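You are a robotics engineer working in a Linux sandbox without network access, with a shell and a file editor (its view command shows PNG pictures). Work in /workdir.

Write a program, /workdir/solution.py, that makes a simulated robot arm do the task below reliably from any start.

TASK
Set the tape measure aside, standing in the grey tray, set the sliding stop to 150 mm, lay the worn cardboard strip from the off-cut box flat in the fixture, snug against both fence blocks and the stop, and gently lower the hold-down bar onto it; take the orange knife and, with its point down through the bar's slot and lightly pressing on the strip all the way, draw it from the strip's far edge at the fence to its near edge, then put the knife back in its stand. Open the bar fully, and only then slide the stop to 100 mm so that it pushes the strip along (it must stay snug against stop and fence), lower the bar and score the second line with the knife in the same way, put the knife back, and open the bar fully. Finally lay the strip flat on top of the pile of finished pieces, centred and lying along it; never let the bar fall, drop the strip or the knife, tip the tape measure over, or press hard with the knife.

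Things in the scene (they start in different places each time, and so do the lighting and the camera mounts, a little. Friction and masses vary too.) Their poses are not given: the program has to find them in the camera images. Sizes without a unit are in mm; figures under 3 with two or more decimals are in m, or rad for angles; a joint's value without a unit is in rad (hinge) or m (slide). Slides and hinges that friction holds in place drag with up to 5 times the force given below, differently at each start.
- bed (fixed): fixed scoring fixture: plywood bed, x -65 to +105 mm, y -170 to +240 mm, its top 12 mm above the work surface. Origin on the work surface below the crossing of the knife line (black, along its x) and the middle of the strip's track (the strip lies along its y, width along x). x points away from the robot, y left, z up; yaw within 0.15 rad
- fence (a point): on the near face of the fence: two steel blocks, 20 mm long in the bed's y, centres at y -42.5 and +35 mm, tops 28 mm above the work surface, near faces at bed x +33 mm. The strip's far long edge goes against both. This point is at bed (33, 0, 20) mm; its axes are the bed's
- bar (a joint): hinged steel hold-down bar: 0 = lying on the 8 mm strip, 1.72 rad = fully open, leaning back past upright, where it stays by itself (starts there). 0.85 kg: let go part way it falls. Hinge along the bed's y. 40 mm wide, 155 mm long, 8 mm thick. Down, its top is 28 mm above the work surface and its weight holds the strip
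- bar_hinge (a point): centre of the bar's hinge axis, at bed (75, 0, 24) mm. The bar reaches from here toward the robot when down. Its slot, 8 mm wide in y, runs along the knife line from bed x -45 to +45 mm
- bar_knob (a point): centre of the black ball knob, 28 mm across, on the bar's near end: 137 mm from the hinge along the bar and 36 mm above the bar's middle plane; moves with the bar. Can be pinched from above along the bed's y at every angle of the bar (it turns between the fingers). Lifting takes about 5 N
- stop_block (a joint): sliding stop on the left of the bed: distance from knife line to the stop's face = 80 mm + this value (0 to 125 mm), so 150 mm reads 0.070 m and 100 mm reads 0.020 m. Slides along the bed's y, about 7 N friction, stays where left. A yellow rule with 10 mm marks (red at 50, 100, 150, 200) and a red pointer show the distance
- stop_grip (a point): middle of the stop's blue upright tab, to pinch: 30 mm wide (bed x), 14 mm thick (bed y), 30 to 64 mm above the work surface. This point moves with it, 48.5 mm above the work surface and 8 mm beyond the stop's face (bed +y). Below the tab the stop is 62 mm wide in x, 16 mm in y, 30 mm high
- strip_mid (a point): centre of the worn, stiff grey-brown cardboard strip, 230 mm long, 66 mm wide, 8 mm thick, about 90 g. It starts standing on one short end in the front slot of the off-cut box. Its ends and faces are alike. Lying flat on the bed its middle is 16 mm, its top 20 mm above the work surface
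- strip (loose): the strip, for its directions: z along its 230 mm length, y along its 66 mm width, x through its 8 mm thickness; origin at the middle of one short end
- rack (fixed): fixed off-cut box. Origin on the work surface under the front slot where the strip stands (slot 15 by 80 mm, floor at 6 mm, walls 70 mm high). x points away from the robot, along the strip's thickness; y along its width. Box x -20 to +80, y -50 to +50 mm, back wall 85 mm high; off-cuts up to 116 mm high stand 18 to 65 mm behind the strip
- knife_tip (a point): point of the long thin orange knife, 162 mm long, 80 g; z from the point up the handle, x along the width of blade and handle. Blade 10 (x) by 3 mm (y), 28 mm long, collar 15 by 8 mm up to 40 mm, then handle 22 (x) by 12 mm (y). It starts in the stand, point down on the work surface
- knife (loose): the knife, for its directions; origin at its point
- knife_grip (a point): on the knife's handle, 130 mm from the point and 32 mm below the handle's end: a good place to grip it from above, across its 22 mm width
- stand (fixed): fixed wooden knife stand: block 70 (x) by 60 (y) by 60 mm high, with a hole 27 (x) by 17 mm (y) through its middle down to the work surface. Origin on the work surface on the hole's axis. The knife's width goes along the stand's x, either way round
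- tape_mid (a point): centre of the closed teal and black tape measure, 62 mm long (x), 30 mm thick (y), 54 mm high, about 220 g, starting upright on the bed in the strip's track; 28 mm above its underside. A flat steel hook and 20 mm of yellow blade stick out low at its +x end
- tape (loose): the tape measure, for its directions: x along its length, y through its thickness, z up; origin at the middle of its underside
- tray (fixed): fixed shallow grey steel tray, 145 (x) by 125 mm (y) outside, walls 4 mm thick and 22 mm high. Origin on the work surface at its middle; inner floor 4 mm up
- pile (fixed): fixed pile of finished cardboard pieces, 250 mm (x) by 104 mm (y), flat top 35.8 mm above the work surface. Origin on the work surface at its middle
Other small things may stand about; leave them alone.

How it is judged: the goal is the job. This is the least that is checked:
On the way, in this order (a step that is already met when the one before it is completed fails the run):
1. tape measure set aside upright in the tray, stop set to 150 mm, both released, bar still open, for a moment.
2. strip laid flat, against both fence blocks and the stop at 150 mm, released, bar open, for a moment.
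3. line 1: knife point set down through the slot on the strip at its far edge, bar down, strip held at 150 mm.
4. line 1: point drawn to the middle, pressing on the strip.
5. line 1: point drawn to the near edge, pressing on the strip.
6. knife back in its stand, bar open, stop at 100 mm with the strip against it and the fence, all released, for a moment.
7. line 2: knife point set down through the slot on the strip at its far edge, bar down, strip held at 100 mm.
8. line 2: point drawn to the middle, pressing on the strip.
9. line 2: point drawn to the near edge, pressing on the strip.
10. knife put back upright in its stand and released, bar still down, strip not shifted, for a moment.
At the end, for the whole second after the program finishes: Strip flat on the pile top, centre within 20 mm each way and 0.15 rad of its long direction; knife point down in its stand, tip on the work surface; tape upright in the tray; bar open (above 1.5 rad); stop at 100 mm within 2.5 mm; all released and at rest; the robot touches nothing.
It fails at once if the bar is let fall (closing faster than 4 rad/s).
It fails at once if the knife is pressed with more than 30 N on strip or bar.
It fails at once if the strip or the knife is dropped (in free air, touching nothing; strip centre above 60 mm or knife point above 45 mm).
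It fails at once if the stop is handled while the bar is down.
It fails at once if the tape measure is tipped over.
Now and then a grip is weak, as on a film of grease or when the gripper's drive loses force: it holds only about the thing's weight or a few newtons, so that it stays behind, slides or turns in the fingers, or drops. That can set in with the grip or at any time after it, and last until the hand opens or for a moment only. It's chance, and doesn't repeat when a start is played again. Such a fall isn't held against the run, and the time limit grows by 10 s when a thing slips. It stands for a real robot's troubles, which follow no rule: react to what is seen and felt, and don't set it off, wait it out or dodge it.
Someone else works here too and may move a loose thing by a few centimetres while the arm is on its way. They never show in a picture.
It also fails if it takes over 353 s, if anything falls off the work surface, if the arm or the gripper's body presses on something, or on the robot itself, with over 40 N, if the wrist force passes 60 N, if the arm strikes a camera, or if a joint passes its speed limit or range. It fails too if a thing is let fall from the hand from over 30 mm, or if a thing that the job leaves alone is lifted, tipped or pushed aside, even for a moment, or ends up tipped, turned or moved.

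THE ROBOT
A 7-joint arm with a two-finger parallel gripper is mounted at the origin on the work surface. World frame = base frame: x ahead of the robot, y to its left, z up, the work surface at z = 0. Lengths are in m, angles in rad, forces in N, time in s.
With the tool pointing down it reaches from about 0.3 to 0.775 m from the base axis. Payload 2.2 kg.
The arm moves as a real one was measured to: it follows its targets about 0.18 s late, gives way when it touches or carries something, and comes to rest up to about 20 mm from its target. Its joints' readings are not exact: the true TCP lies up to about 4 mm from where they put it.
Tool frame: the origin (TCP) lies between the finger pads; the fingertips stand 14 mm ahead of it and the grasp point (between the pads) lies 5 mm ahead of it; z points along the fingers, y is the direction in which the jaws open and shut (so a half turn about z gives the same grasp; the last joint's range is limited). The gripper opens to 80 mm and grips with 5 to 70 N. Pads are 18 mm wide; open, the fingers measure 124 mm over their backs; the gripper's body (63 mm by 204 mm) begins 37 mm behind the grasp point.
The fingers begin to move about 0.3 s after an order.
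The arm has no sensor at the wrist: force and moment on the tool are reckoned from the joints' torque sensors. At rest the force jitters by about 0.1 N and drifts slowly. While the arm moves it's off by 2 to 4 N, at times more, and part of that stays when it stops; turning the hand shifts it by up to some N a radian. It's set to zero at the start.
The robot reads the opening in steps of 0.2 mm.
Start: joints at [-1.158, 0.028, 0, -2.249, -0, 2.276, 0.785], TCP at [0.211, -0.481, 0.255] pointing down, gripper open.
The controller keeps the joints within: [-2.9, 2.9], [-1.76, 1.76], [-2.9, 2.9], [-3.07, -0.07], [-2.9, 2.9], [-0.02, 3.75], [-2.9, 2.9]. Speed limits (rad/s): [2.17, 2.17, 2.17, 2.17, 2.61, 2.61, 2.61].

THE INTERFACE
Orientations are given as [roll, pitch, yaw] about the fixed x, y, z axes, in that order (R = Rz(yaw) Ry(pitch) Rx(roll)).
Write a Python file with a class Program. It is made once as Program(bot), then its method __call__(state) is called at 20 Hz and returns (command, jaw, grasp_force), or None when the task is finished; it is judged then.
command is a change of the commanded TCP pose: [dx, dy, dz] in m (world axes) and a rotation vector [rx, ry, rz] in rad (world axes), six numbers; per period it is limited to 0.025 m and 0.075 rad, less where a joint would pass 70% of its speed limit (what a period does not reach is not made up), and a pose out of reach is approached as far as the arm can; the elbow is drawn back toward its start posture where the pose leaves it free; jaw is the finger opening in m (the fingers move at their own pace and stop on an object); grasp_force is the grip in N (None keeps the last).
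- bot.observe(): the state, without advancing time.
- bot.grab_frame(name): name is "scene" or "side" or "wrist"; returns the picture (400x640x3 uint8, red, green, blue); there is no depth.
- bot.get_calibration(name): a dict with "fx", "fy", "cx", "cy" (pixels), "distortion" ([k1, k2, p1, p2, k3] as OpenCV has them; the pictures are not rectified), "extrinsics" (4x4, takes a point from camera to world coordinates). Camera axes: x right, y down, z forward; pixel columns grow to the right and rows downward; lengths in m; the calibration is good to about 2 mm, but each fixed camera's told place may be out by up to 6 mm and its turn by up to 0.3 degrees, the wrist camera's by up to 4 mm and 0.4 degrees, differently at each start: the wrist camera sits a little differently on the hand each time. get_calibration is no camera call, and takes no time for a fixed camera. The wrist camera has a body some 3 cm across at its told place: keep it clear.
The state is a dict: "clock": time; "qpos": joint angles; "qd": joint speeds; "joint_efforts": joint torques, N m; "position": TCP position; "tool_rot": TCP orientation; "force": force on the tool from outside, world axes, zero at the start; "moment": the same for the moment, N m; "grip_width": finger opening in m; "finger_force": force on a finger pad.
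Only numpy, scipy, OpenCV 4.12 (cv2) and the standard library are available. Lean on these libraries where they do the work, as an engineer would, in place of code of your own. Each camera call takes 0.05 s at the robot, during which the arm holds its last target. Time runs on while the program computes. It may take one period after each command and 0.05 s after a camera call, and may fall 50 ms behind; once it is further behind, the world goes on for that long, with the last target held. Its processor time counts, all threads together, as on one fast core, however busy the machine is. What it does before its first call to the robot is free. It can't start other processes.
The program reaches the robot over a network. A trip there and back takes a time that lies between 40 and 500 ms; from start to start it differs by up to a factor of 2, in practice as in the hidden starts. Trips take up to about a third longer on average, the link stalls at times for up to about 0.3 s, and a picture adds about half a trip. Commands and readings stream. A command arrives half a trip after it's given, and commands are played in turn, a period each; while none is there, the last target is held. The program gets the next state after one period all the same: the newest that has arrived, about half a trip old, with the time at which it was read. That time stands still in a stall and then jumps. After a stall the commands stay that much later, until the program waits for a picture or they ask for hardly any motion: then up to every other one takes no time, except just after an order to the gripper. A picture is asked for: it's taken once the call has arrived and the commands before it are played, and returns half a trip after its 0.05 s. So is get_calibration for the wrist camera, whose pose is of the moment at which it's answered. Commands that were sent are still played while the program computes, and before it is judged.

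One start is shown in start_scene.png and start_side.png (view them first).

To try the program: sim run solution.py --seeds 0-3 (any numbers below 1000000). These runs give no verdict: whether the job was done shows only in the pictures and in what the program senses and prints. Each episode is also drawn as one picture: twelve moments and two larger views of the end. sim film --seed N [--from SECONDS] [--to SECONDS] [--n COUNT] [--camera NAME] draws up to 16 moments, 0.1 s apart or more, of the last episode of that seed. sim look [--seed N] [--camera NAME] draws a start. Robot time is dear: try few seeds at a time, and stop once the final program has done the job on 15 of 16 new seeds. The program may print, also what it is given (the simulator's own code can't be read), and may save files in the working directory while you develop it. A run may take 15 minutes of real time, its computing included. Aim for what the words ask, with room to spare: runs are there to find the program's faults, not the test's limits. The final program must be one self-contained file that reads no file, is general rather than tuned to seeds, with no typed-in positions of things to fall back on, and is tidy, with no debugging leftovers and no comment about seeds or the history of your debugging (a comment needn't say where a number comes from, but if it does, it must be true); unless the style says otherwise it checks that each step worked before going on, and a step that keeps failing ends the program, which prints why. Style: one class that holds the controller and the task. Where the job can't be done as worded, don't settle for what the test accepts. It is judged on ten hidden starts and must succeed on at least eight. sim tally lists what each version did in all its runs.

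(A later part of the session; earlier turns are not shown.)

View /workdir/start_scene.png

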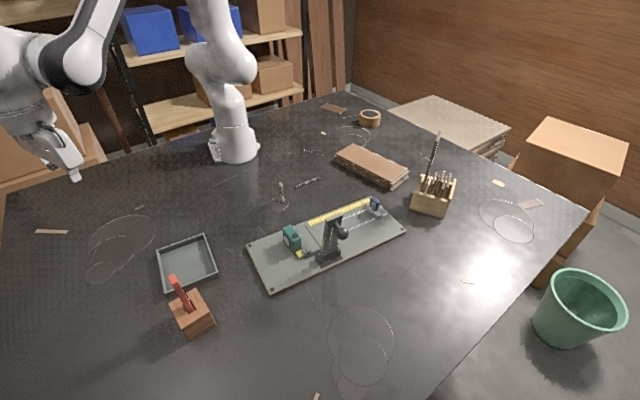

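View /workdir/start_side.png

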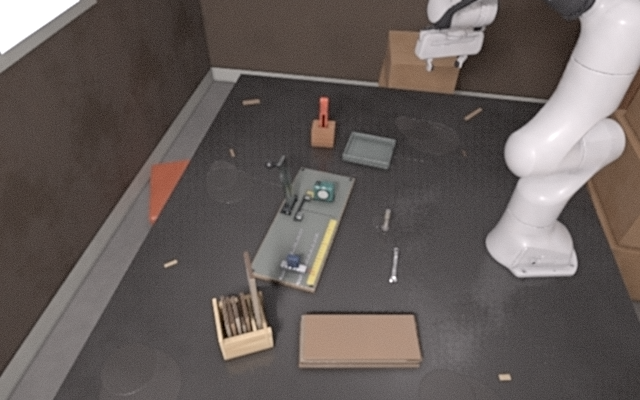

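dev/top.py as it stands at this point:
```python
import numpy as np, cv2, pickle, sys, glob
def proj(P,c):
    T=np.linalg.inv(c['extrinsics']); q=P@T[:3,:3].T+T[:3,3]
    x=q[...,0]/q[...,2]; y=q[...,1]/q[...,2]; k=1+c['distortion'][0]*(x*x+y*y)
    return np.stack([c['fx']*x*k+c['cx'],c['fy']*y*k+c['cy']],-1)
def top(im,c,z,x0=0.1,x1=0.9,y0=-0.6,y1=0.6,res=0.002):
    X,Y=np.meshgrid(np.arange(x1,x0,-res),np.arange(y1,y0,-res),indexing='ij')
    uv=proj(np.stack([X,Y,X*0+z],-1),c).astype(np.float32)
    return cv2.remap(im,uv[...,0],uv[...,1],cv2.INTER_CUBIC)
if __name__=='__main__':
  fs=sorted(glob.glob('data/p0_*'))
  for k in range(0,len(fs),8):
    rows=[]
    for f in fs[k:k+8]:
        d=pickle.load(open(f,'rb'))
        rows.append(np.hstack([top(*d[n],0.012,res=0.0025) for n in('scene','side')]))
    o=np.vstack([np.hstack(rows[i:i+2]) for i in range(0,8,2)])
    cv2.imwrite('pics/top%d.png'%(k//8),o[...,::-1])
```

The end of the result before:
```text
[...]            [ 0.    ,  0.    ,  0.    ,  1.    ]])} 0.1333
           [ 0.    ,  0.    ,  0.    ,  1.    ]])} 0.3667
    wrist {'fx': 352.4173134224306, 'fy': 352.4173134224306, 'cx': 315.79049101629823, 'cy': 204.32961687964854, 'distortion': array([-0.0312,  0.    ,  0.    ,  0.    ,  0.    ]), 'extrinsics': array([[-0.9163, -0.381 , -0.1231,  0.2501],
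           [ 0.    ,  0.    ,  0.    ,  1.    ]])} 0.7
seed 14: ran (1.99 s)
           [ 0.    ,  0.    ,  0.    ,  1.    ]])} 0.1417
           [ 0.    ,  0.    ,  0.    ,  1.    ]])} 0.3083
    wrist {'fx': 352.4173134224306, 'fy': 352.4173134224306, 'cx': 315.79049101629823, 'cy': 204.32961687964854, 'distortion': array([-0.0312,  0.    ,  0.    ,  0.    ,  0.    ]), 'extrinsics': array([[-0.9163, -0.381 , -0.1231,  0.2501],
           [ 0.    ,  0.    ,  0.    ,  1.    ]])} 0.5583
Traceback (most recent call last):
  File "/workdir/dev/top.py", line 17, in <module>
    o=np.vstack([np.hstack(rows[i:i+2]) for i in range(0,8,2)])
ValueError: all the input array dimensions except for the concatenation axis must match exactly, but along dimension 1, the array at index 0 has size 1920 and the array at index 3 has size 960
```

```bash
cd /workdir; ls data; sed -i 's/for k in range(0,len(fs),8):/fs=(fs+fs)[:16]\n  for k in range(0,len(fs),8):/' dev/top.py; python3 dev/top.py
```

View /workdir/pics/top0.png

View /workdir/pics/top1.png

```text
p0_000.pkl
p0_001.pkl
p0_002.pkl
p0_003.pkl
p0_004.pkl
p0_005.pkl
p0_006.pkl
p0_007.pkl
p0_008.pkl
p0_009.pkl
p0_010.pkl
p0_011.pkl
p0_012.pkl
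p0_013.pkl
p0_014.pkl
```

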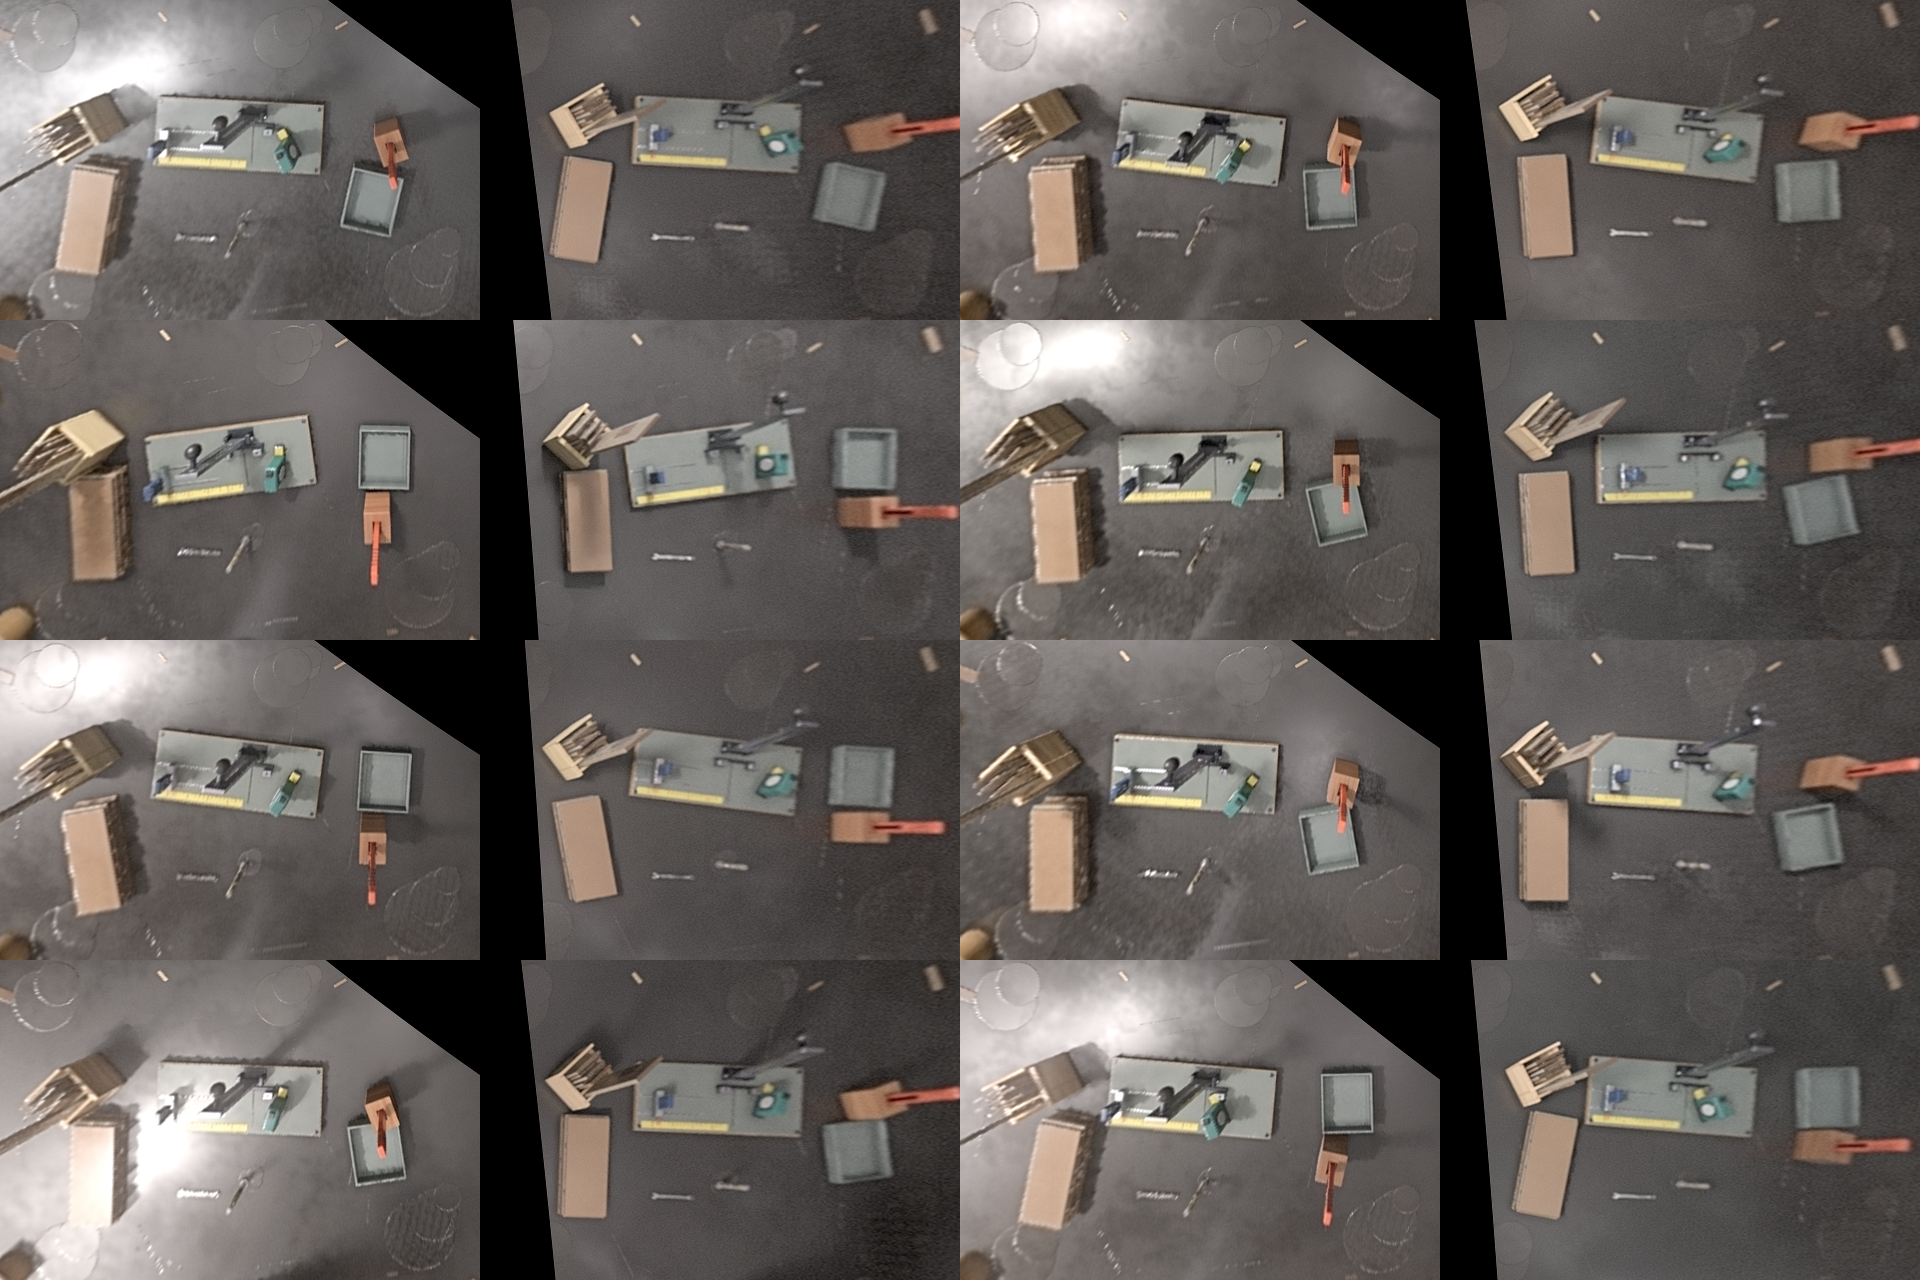

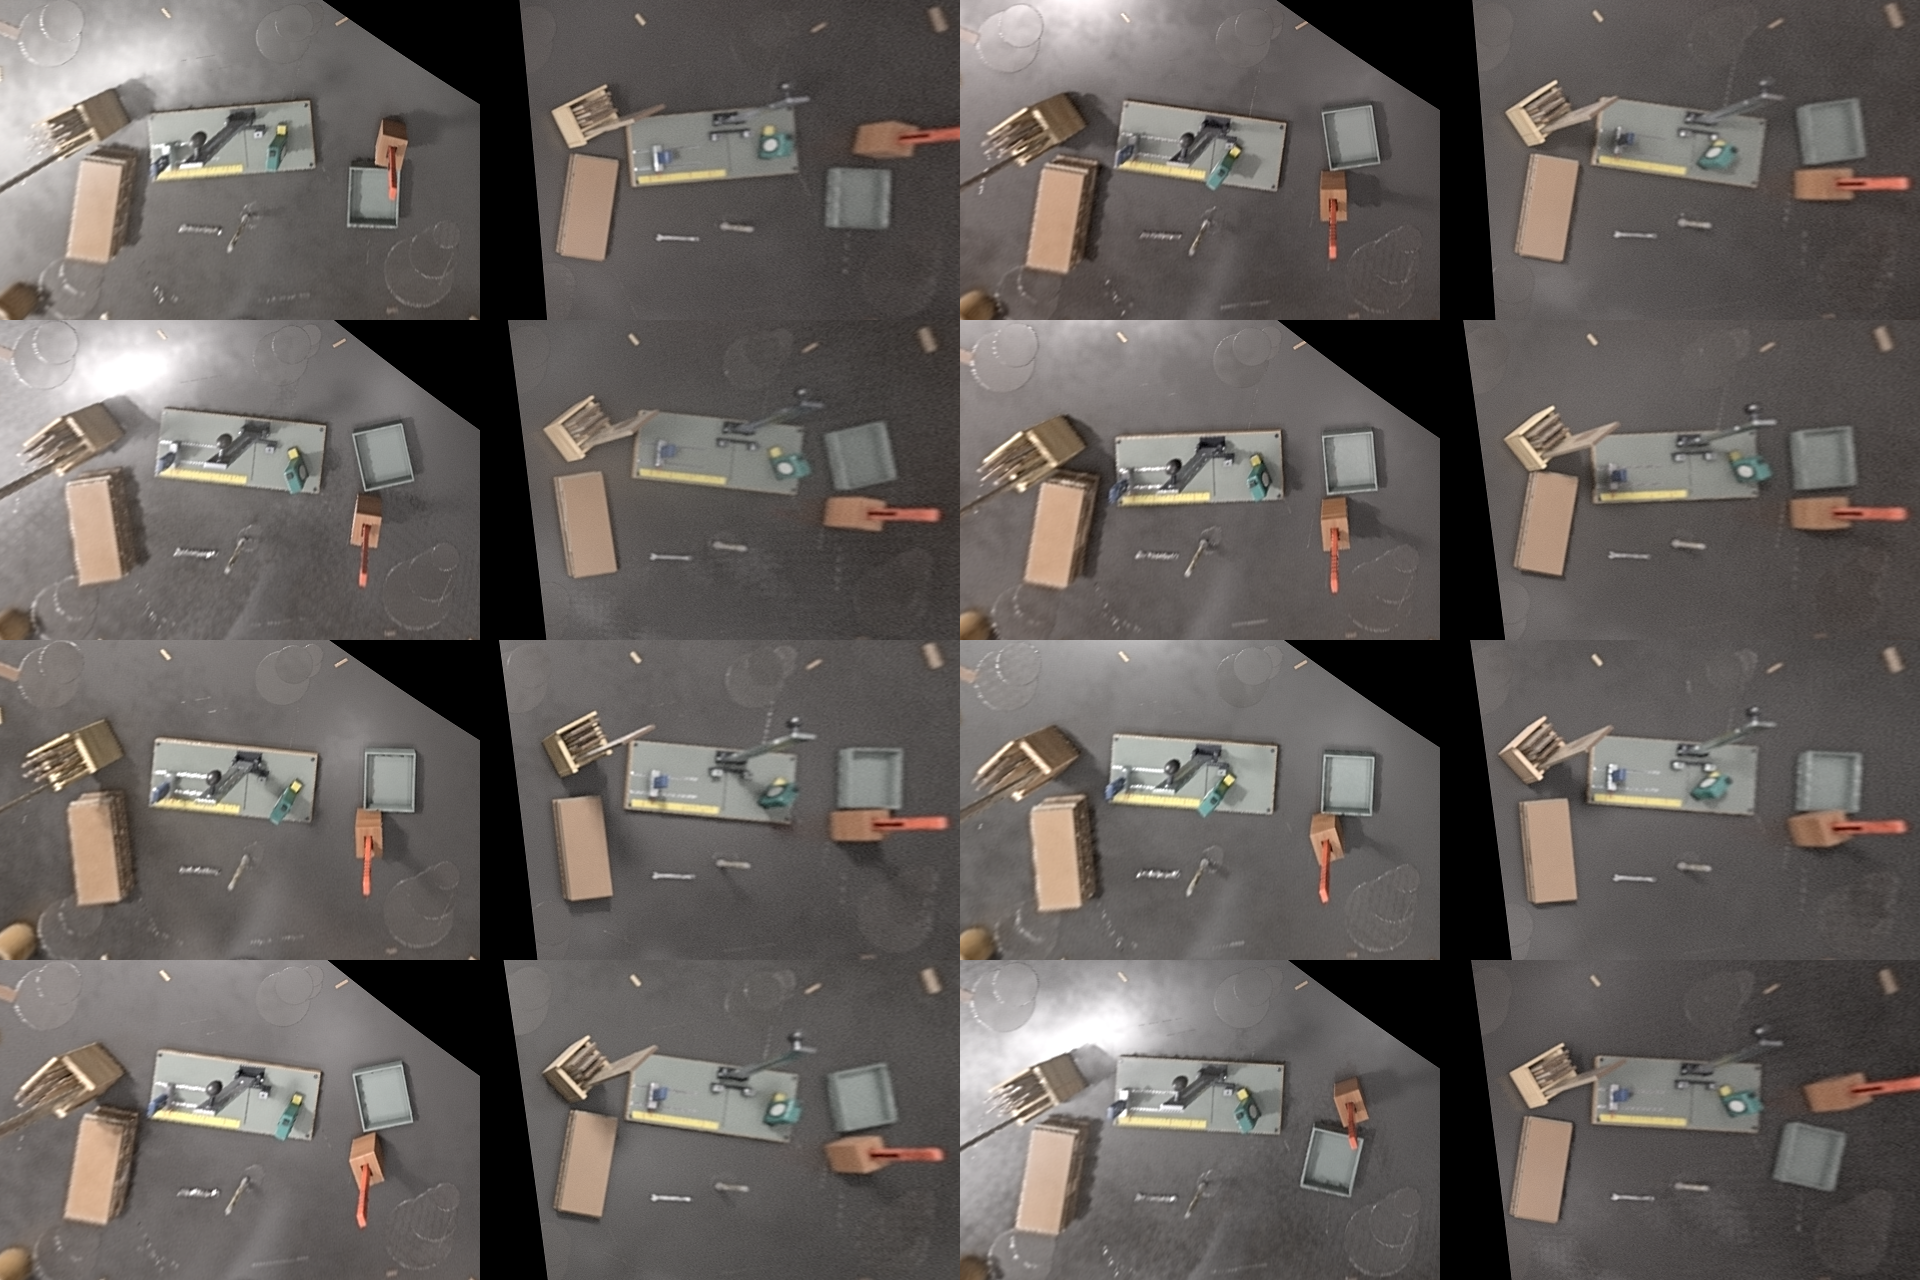

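```bash
cd /workdir; cat > dev/probe1.py <<'E'
import numpy as np, pickle, time, os, glob
from scipy.spatial.transform import Rotation as Ro
def down(yaw): return Ro.from_euler('xyz',[np.pi,0,yaw])
class Program:
    def __init__(s,bot):
        s.bot=bot; s.g=s.run(); s.log=[]; s.pics=[]; s.jaw=0.08; s.tag=''
        st=bot.observe(); s.p=st['position'].copy(); s.R=Ro.from_euler('xyz',st['tool_rot'])
    def __call__(s,st):
        s.st=st
        c=next(s.g,None)
        s.log.append((st,s.p.copy(),s.R.as_rotvec(),s.tag))
        if c is None: pickle.dump((s.log,s.pics),open('/workdir/data/p1.pkl','wb'))
        return c
    def to(s,p,R):
        c=np.r_[p-s.p,(R*s.R.inv()).as_rotvec()]; s.p=np.array(p); s.R=R
        return c,s.jaw,40
    def move(s,p,R,T,lin=False):
        p0,R0=s.p.copy(),s.R; p=np.array(p); rv=(R*R0.inv()).as_rotvec(); n=max(1,int(T*20))
        for i in range(1,n+1):
            u=i/n
            if not lin: u=u**3*(10-15*u+6*u*u)
            yield s.to(p0+u*(p-p0),Ro.from_rotvec(u*rv)*R0)
    def wait(s,T):
        for i in range(int(T*20)): yield s.to(s.p,s.R)
    def pic(s,n='wrist'):
        t0=s.bot.observe()['clock']
        im=s.bot.grab_frame(n); st=s.bot.observe(); c=s.bot.get_calibration(n); s.pics.append((im,c,st,s.bot.observe()))
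        print('pic',t0,st['clock'],s.bot.observe()['clock'],np.round((st['position']-s.p)*1000,1))
    def run(s):
        for p,y,T in [((0.42,-0.34,0.25),0,2),((0.55,-0.385,0.22),0,1.5),((0.55,-0.12,0.22),0,2),((0.56,0.0,0.25),0,1.5),((0.55,0.14,0.15),0,1.5),((0.45,0.2,0.3),0,1.5),((0.57,0.36,0.30),0.5,2),((0.38,0.37,0.3),0.5,2),((0.42,0.1,0.28),0,2),((0.5,0.07,0.12),0,2)]:
            s.tag='move'
            yield from s.move(p,down(y),T); yield from s.wait(1.2); s.pic()
        s.jaw=0.0
        c=s.p.copy(); R=s.R
        for ax in range(3):
            e=np.eye(3)[ax]; s.tag='ramp%d'%ax
            yield from s.move(c+0.02*e,R,2,True); yield from s.wait(.7)
            yield from s.move(c-0.02*e,R,4,True); yield from s.wait(.7)
            yield from s.move(c,R,1,True); yield from s.wait(.7)
        s.pic()
        s.tag='press'
        yield from s.move((0.52,0.07,0.06),R,1.5); yield from s.wait(.7)
        f0=s.st['force'][2]
        while s.st['force'][2]-f0<18 and s.p[2]>-0.02: yield s.to(s.p-[0,0,0.0006],R)
        yield from s.wait(1); s.pic()
        s.tag='drag'
        yield from s.move(s.p+[0.03,0,0.008],R,2,True); yield from s.wait(.7)
        yield from s.move(s.p+[0,0,0.06],R,2,True); yield from s.wait(.7)
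E
sim run dev/probe1.py --seeds 0
cat > dev/plot.py <<'E'
import numpy as np, cv2
def plot(panels,fn,W=1500,H=220):
    out=[]
    for title,t,Y in panels:
        Y=np.asarray(Y,float).reshape(len(t),-1); im=np.full((H,W,3),255,np.uint8); t=np.asarray(t)
        lo,hi=np.nanmin(Y),np.nanmax(Y); hi+=1e-9
        X=lambda a:((a-t[0])/(t[-1]-t[0])*(W-70)+60)
        V=lambda a:(H-15-(a-lo)/(hi-lo)*(H-30))
        def ticks(a,b,n):
            s=10**np.floor(np.log10((b-a)/n)); s*=min(k for k in(1,2,5,10) if (b-a)/(s*k)<=n); return np.arange(np.ceil(a/s)*s,b,s)
        for v in ticks(lo,hi,9):
            cv2.line(im,(60,int(V(v))),(W,int(V(v))),(225,225,225)); cv2.putText(im,'%.4g'%(round(v,9)),(2,int(V(v))+4),0,.4,(0,0,0))
        for v in ticks(t[0],t[-1],30):
            cv2.line(im,(int(X(v)),0),(int(X(v)),H),(225,225,225)); cv2.putText(im,'%.4g'%v,(int(X(v)),H-2),0,.4,(0,0,0))
        for y,c in zip(Y.T,[(0,0,255),(0,160,0),(255,0,0),(0,160,255),(160,160,0),(200,0,200),(0,0,0)]):
            cv2.polylines(im,[np.int32(np.c_[X(t),V(y)]*16)],False,c,1,cv2.LINE_AA,4)
        cv2.putText(im,title,(70,12),0,.5,(0,0,0)); out.append(im)
    cv2.imwrite(fn,np.vstack(out))
def sheet(ims,fn,cols=3):
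    ims=list(ims)
    while len(ims)%cols: ims.append(ims[0]*0)
    cv2.imwrite(fn,np.vstack([np.hstack(ims[i:i+cols]) for i in range(0,len(ims),cols)])[...,::-1])
E
cat > dev/an1.py <<'E'
import pickle,numpy as np
from plot import *
from scipy.spatial.transform import Rotation as Ro
log,pics=pickle.load(open('data/p1.pkl','rb'))
sheet([p[0] for p in pics],'pics/a.png')
t=np.array([l[0]['clock'] for l in log]); P=np.array([l[0]['position'] for l in log]); C=np.array([l[1] for l in log]); F=np.array([l[0]['force'] for l in log])
E=np.array([(Ro.from_euler('xyz',l[0]['tool_rot'])*Ro.from_rotvec(l[2]).inv()).as_rotvec() for l in log])
k=[i for i,l in enumerate(log) if l[3]=='ramp0'][0]
plot([('err',t[:k],np.clip((P-C)[:k]*1e3,-25,25)),('rot',t[:k],np.clip(E[:k],-.05,.05)),('F',t[:k],F[:k]),('pos',t[k:],np.c_[(P-C[k])[k:],(C-C[k])[k:]]*1e3),('err',t[k:],(P-C)[k:]*1e3),('rot',t[k:],E[k:]),('F',t[k:],F[k:])],'pics/b.png')
E
python3 dev/an1.py
```

View /workdir/pics/a.png

View /workdir/pics/b.png

```text
seed 0: ran (76.49 s)
  peaks (forces smoothed over 0.04 s; joint_speed as a share of its limit): {'wrist_N': 41.83, 'joint_speed': 0.3}
  printed:
    pic 3.1583 3.35 3.4333 [-4.3  5.6 -2. ]
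    pic 6.1333 6.3167 6.3833 [-3.   1.8 -3.9]
    pic 9.5917 9.7833 9.9 [ 4.1 -2.2 -6.1]
    pic 12.6 12.7833 12.8667 [ 4.3 -2.1 -8.2]
    pic 15.5667 15.75 15.825 [-5.3 -2.7 -2.5]
    pic 18.5167 18.7417 18.85 [ 6.7 -0.8 -5. ]
    pic 22.05 22.3917 22.4583 [-3.  -1.9 -4.9]
    pic 25.6667 26.0333 26.1083 [ 5.7  0.2 -5.5]
    pic 29.3083 29.7083 29.775 [ 3.8  0.7 -4.7]
    pic 32.975 33.3083 33.3917 [-7.1 -1.1 -0.9]
    pic 60.6917 60.8917 60.975 [ 0.6 -2.6 -8.1]
    pic 69.4167 69.5917 69.675 [-7.5 -1.4 28.2]
seed 0 drawn, picture: /workdir/pics/film_17_0.png
1 run
```

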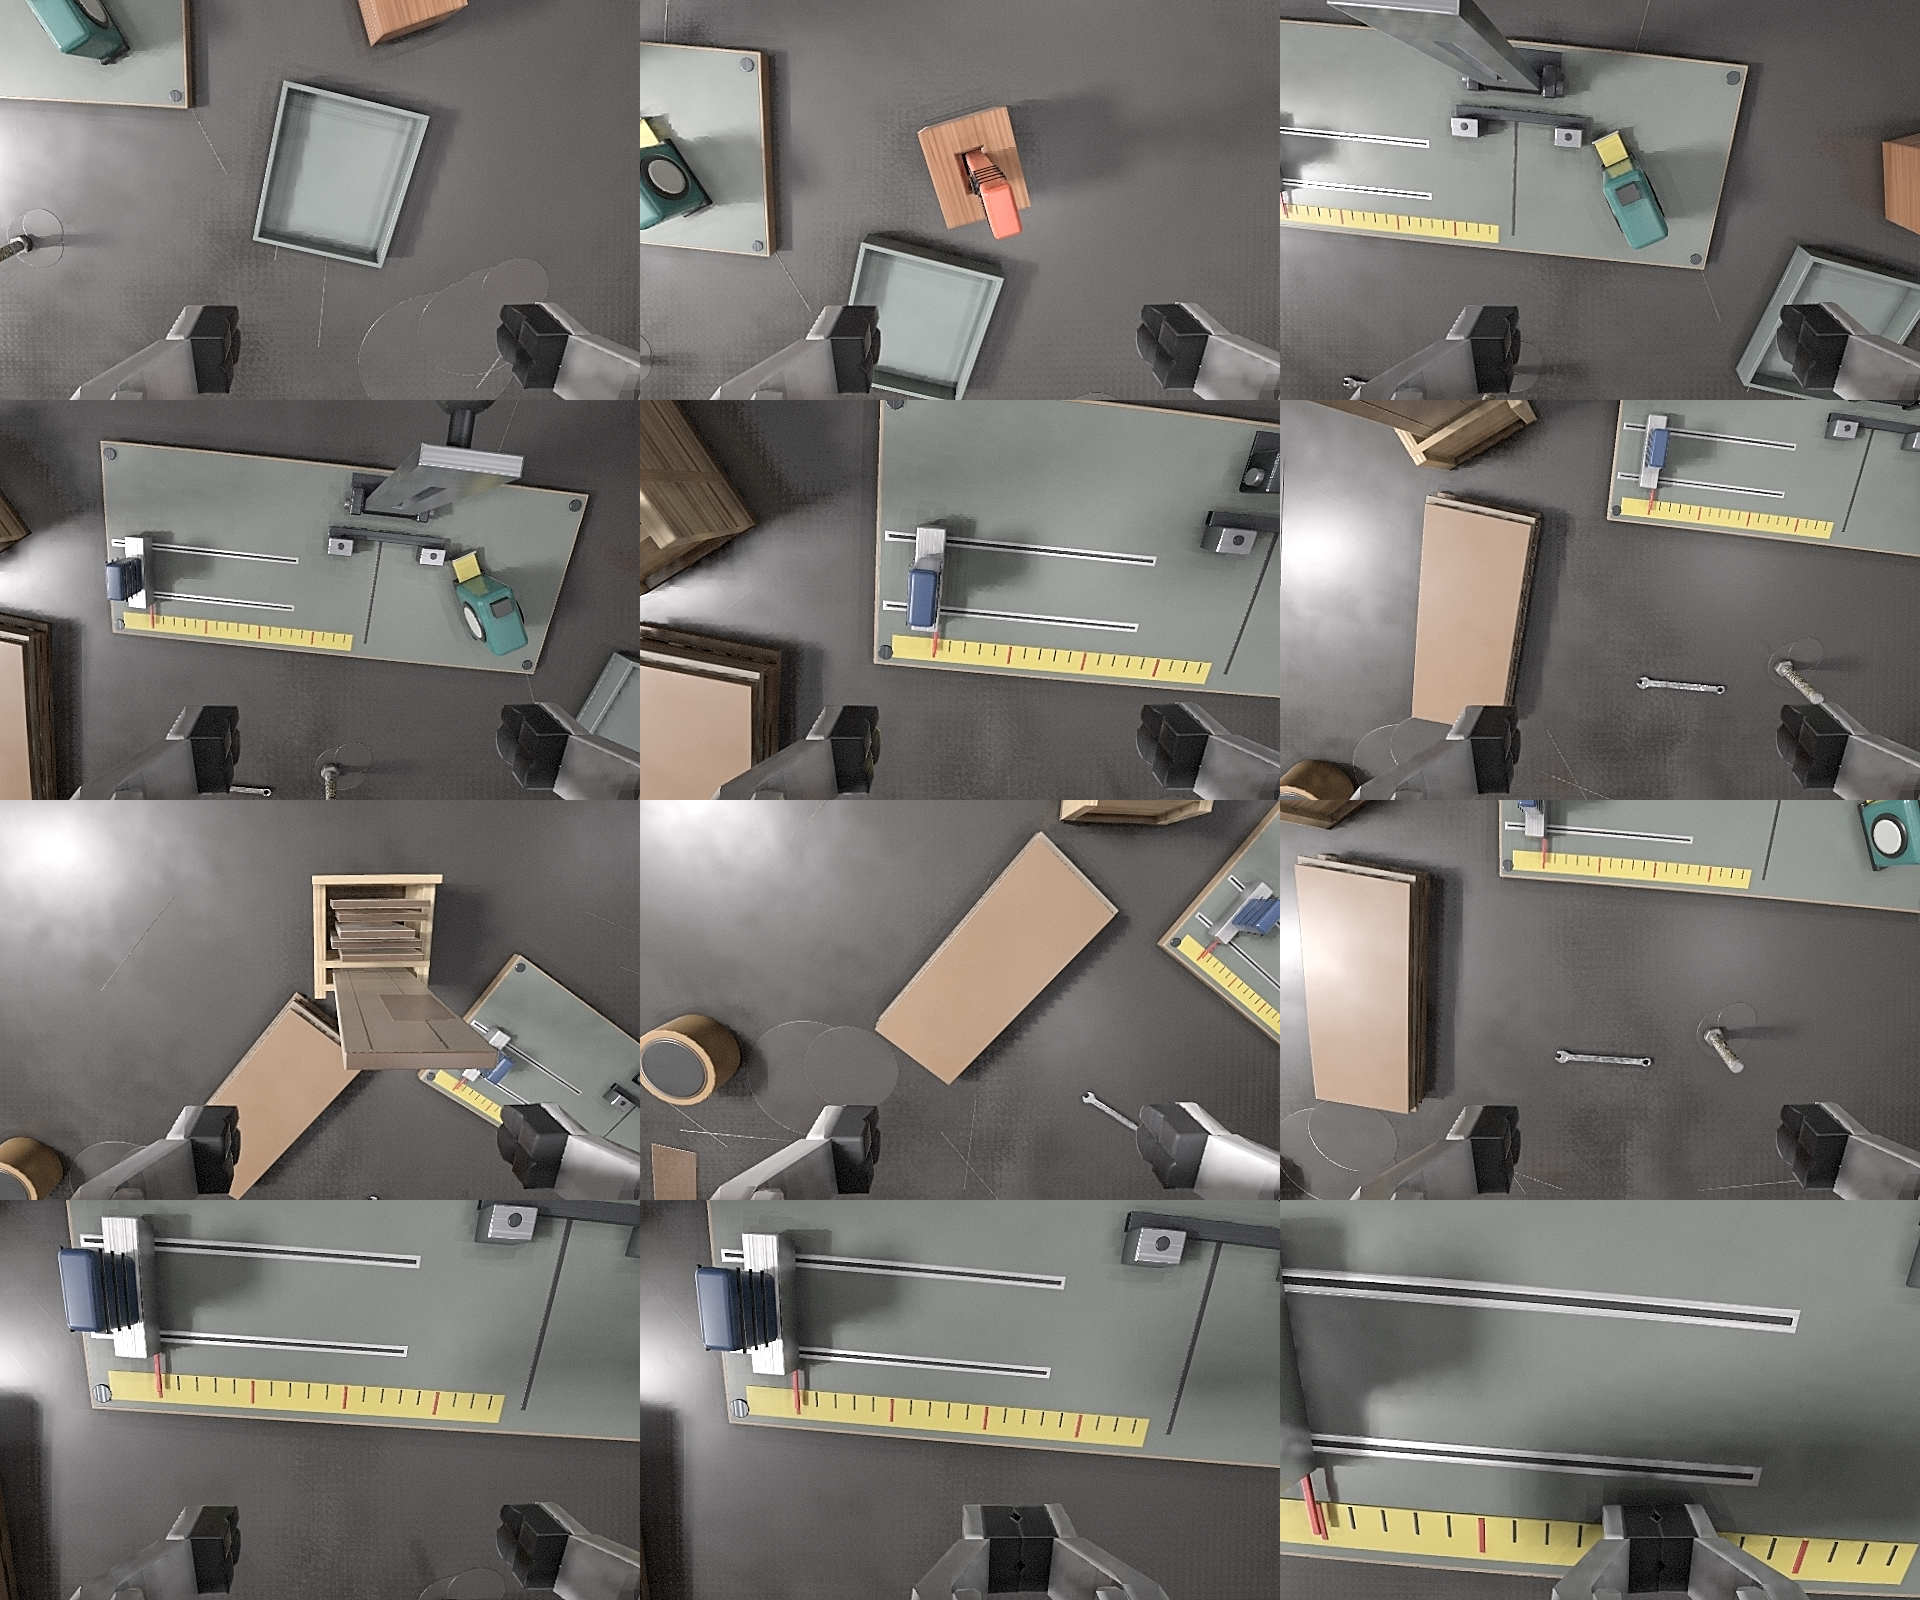

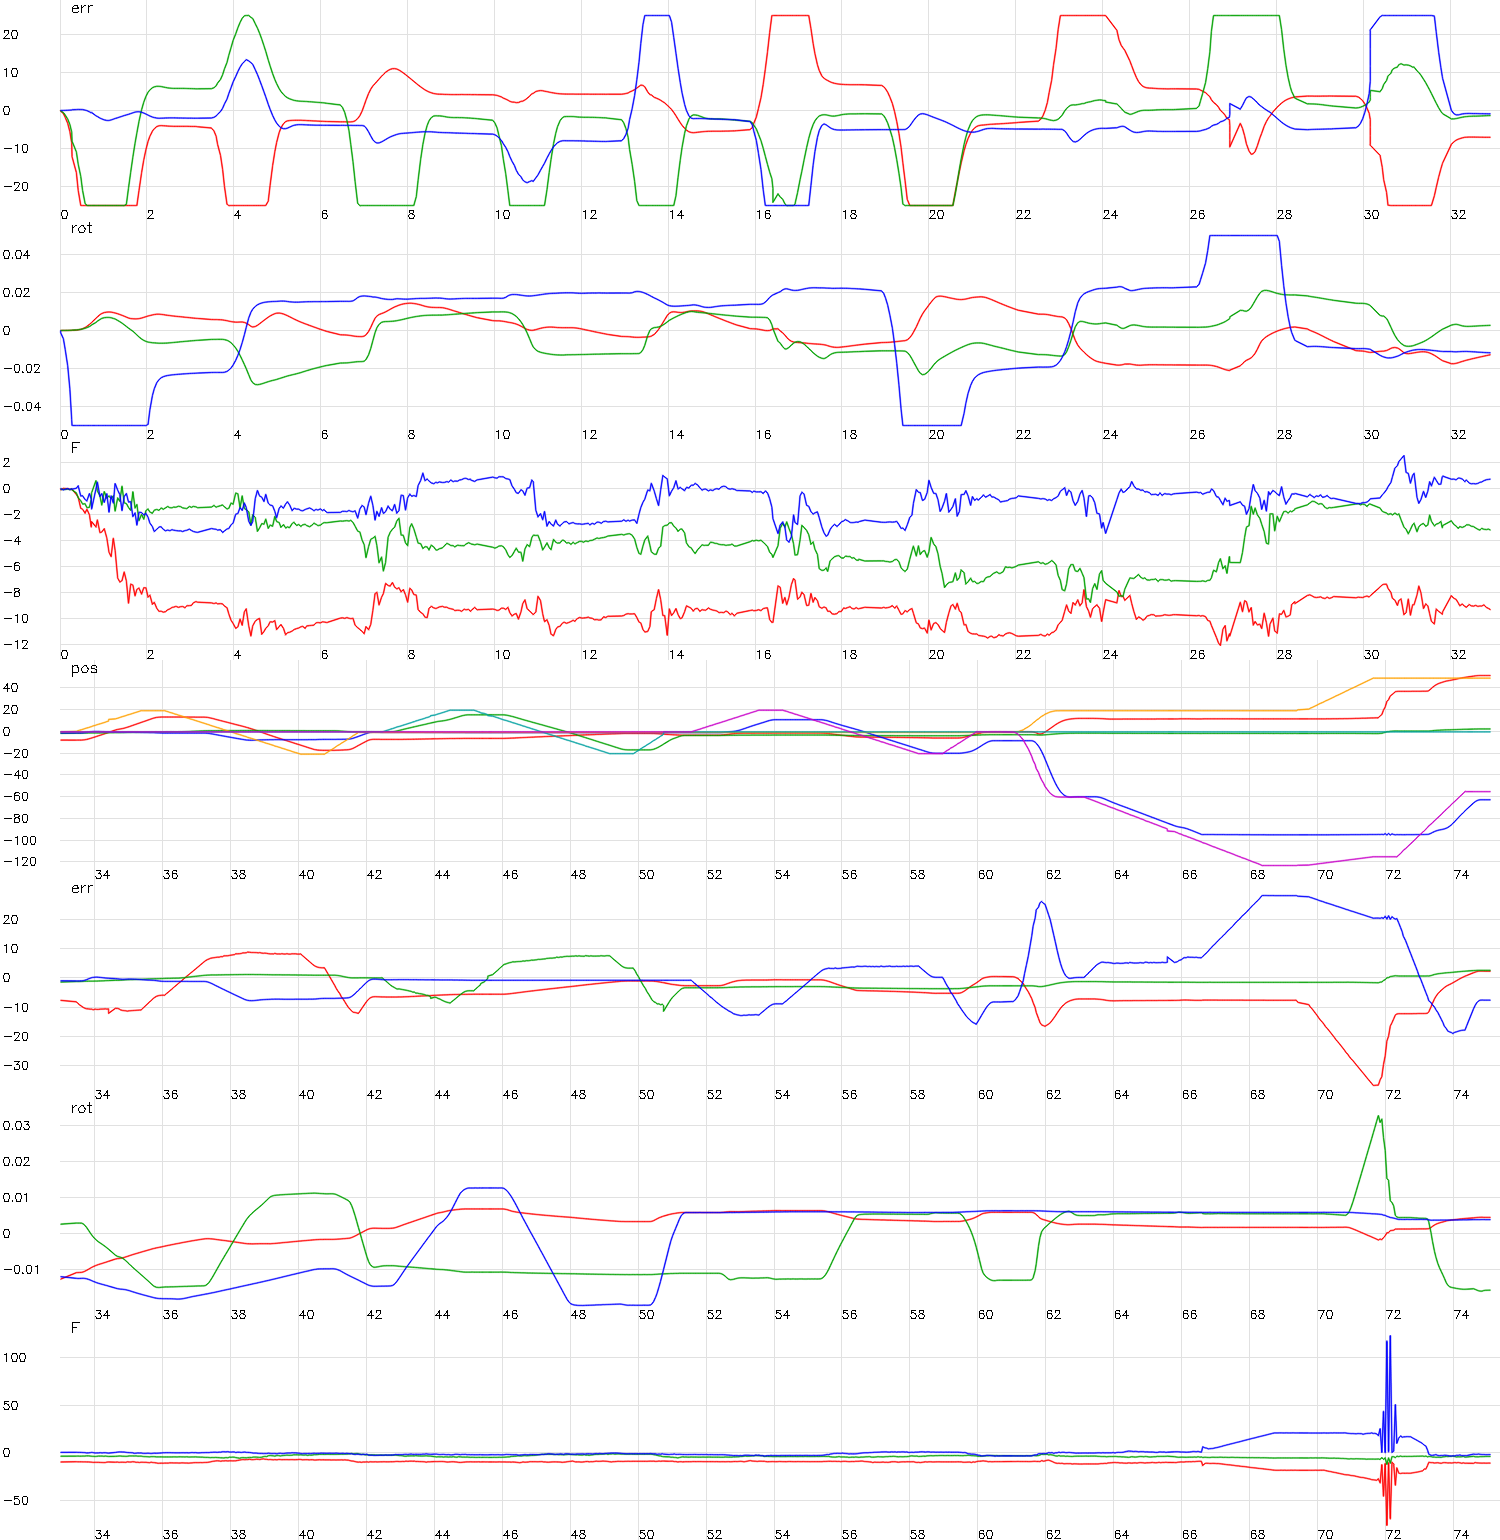

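```bash
cd /workdir; cat > dev/kin.py <<'E'
import numpy as np
from scipy.spatial.transform import Rotation as Ro
DH=[(0,.333,0),(0,0,-np.pi/2),(0,.316,np.pi/2),(.0825,0,np.pi/2),(-.0825,.384,-np.pi/2),(0,0,np.pi/2),(.088,0,np.pi/2)]
def fk(q,L=0.2104):
    T=np.eye(4); Z=[];O=[]
    for (a,d,al),t in zip(DH,q):
        c,s,ca,sa=np.cos(t),np.sin(t),np.cos(al),np.sin(al)
        T=T@np.array([[c,-s,0,a],[s*ca,c*ca,-sa,-sa*d],[s*sa,c*sa,ca,ca*d],[0,0,0,1]]); Z.append(T[:3,2]);O.append(T[:3,3])
    p=T[:3,3]+L*T[:3,2]; R=T[:3,:3]@Ro.from_rotvec([0,0,-np.pi/4]).as_matrix()
    Z=np.array(Z);O=np.array(O)
    return p,R,np.vstack([np.cross(Z,p-O).T,Z.T])
Q0=np.array([-1.158,0.028,0,-2.249,0,2.276,0.785])
def ik(q,p,R,null=0.05,it=3):
    for i in range(it):
        p0,R0,J=fk(q); e=np.r_[p-p0,Ro.from_matrix(R@R0.T).as_rotvec()]
        Ji=np.linalg.pinv(J); q=q+Ji@e
        if i==0: q=q+null*(np.eye(7)-Ji@J)@(Q0-q)
    return q
E
cat > dev/an2.py <<'E'
import pickle,numpy as np
from plot import *
from kin import *
np.set_printoptions(precision=4,suppress=True,linewidth=150)
log,pics=pickle.load(open('data/p1.pkl','rb'))
t=np.array([l[0]['clock'] for l in log]); Q=np.array([l[0]['qpos'] for l in log]);QD=np.array([l[0]['qd'] for l in log]); TE=np.array([l[0]['joint_efforts'] for l in log])
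for i in (0,300,600,900):
    p,R,J=fk(Q[i]); print(p-log[i][0]['position'],(Ro.from_matrix(R)*Ro.from_euler('xyz',log[i][0]['tool_rot']).inv()).as_rotvec())
for im,c,s0,s1 in pics:
    T=np.eye(4);T[:3,:3]=Ro.from_euler('xyz',s1['tool_rot']).as_matrix();T[:3,3]=s1['position']
    X=np.linalg.inv(T)@c['extrinsics']; print(X[:3,3],Ro.from_matrix(X[:3,:3]).as_rotvec())
print(np.diff(t)[:60])
q=Q[0];C=[]
for l in log:
    q=ik(q,l[1],Ro.from_rotvec(l[2]).as_matrix()); C.append(q)
C=np.array(C)
plot([('q',t,Q),('q3,q5 meas/cmd',t,np.c_[Q[:,2],C[:,2],Q[:,4],C[:,4]]),('e',t,np.clip(C-Q,-.05,.05)),('te',t,TE-TE[700])],'pics/b.png',H=300)
E
python3 dev/an2.py
```

View /workdir/pics/b.png

```text
[-0.      0.     -0.0048] [ 0. -0.  0.]
[-0.     -0.     -0.0048] [0. 0. 0.]
[-0.     -0.0001 -0.0048] [0. 0. 0.]
[ 0.0001  0.     -0.0048] [-0. -0.  0.]
[ 0.0649 -0.0152 -0.0788] [-0.2434 -0.2453  1.5576]
[ 0.0649 -0.0152 -0.0788] [-0.2434 -0.2453  1.5576]
[ 0.0649 -0.0152 -0.0788] [-0.2433 -0.2453  1.5576]
[ 0.0649 -0.0152 -0.0788] [-0.2433 -0.2453  1.5576]
[ 0.0649 -0.0152 -0.0788] [-0.2434 -0.2453  1.5576]
[ 0.0649 -0.0152 -0.0788] [-0.2434 -0.2453  1.5576]
[ 0.0649 -0.0152 -0.0788] [-0.2434 -0.2453  1.5576]
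[ 0.0649 -0.0152 -0.0788] [-0.2434 -0.2453  1.5576]
[ 0.0649 -0.0152 -0.0788] [-0.2434 -0.2453  1.5576]
[ 0.0649 -0.0152 -0.0788] [-0.2434 -0.2452  1.5576]
[ 0.0649 -0.0152 -0.0788] [-0.2434 -0.2453  1.5576]
[ 0.0649 -0.0152 -0.0788] [-0.2433 -0.2453  1.5576]
[0.0083 0.0584 0.0416 0.0584 0.05   0.0416 0.0084 0.1    0.0416 0.0584 0.0416 0.0584 0.0416 0.0584 0.0416 0.0084 0.1    0.0333 0.0583 0.0417 0.0583
 0.0584 0.05   0.05   0.05   0.0416 0.0584 0.05   0.05   0.05   0.05   0.05   0.05   0.05   0.05   0.0416 0.05   0.0584 0.05   0.05   0.05   0.0416
 0.0584 0.0416 0.0584 0.05   0.05   0.05   0.05   0.05   0.05   0.05   0.0333 0.0583 0.0584 0.05   0.0416 0.0584 0.0416 0.0584]
```

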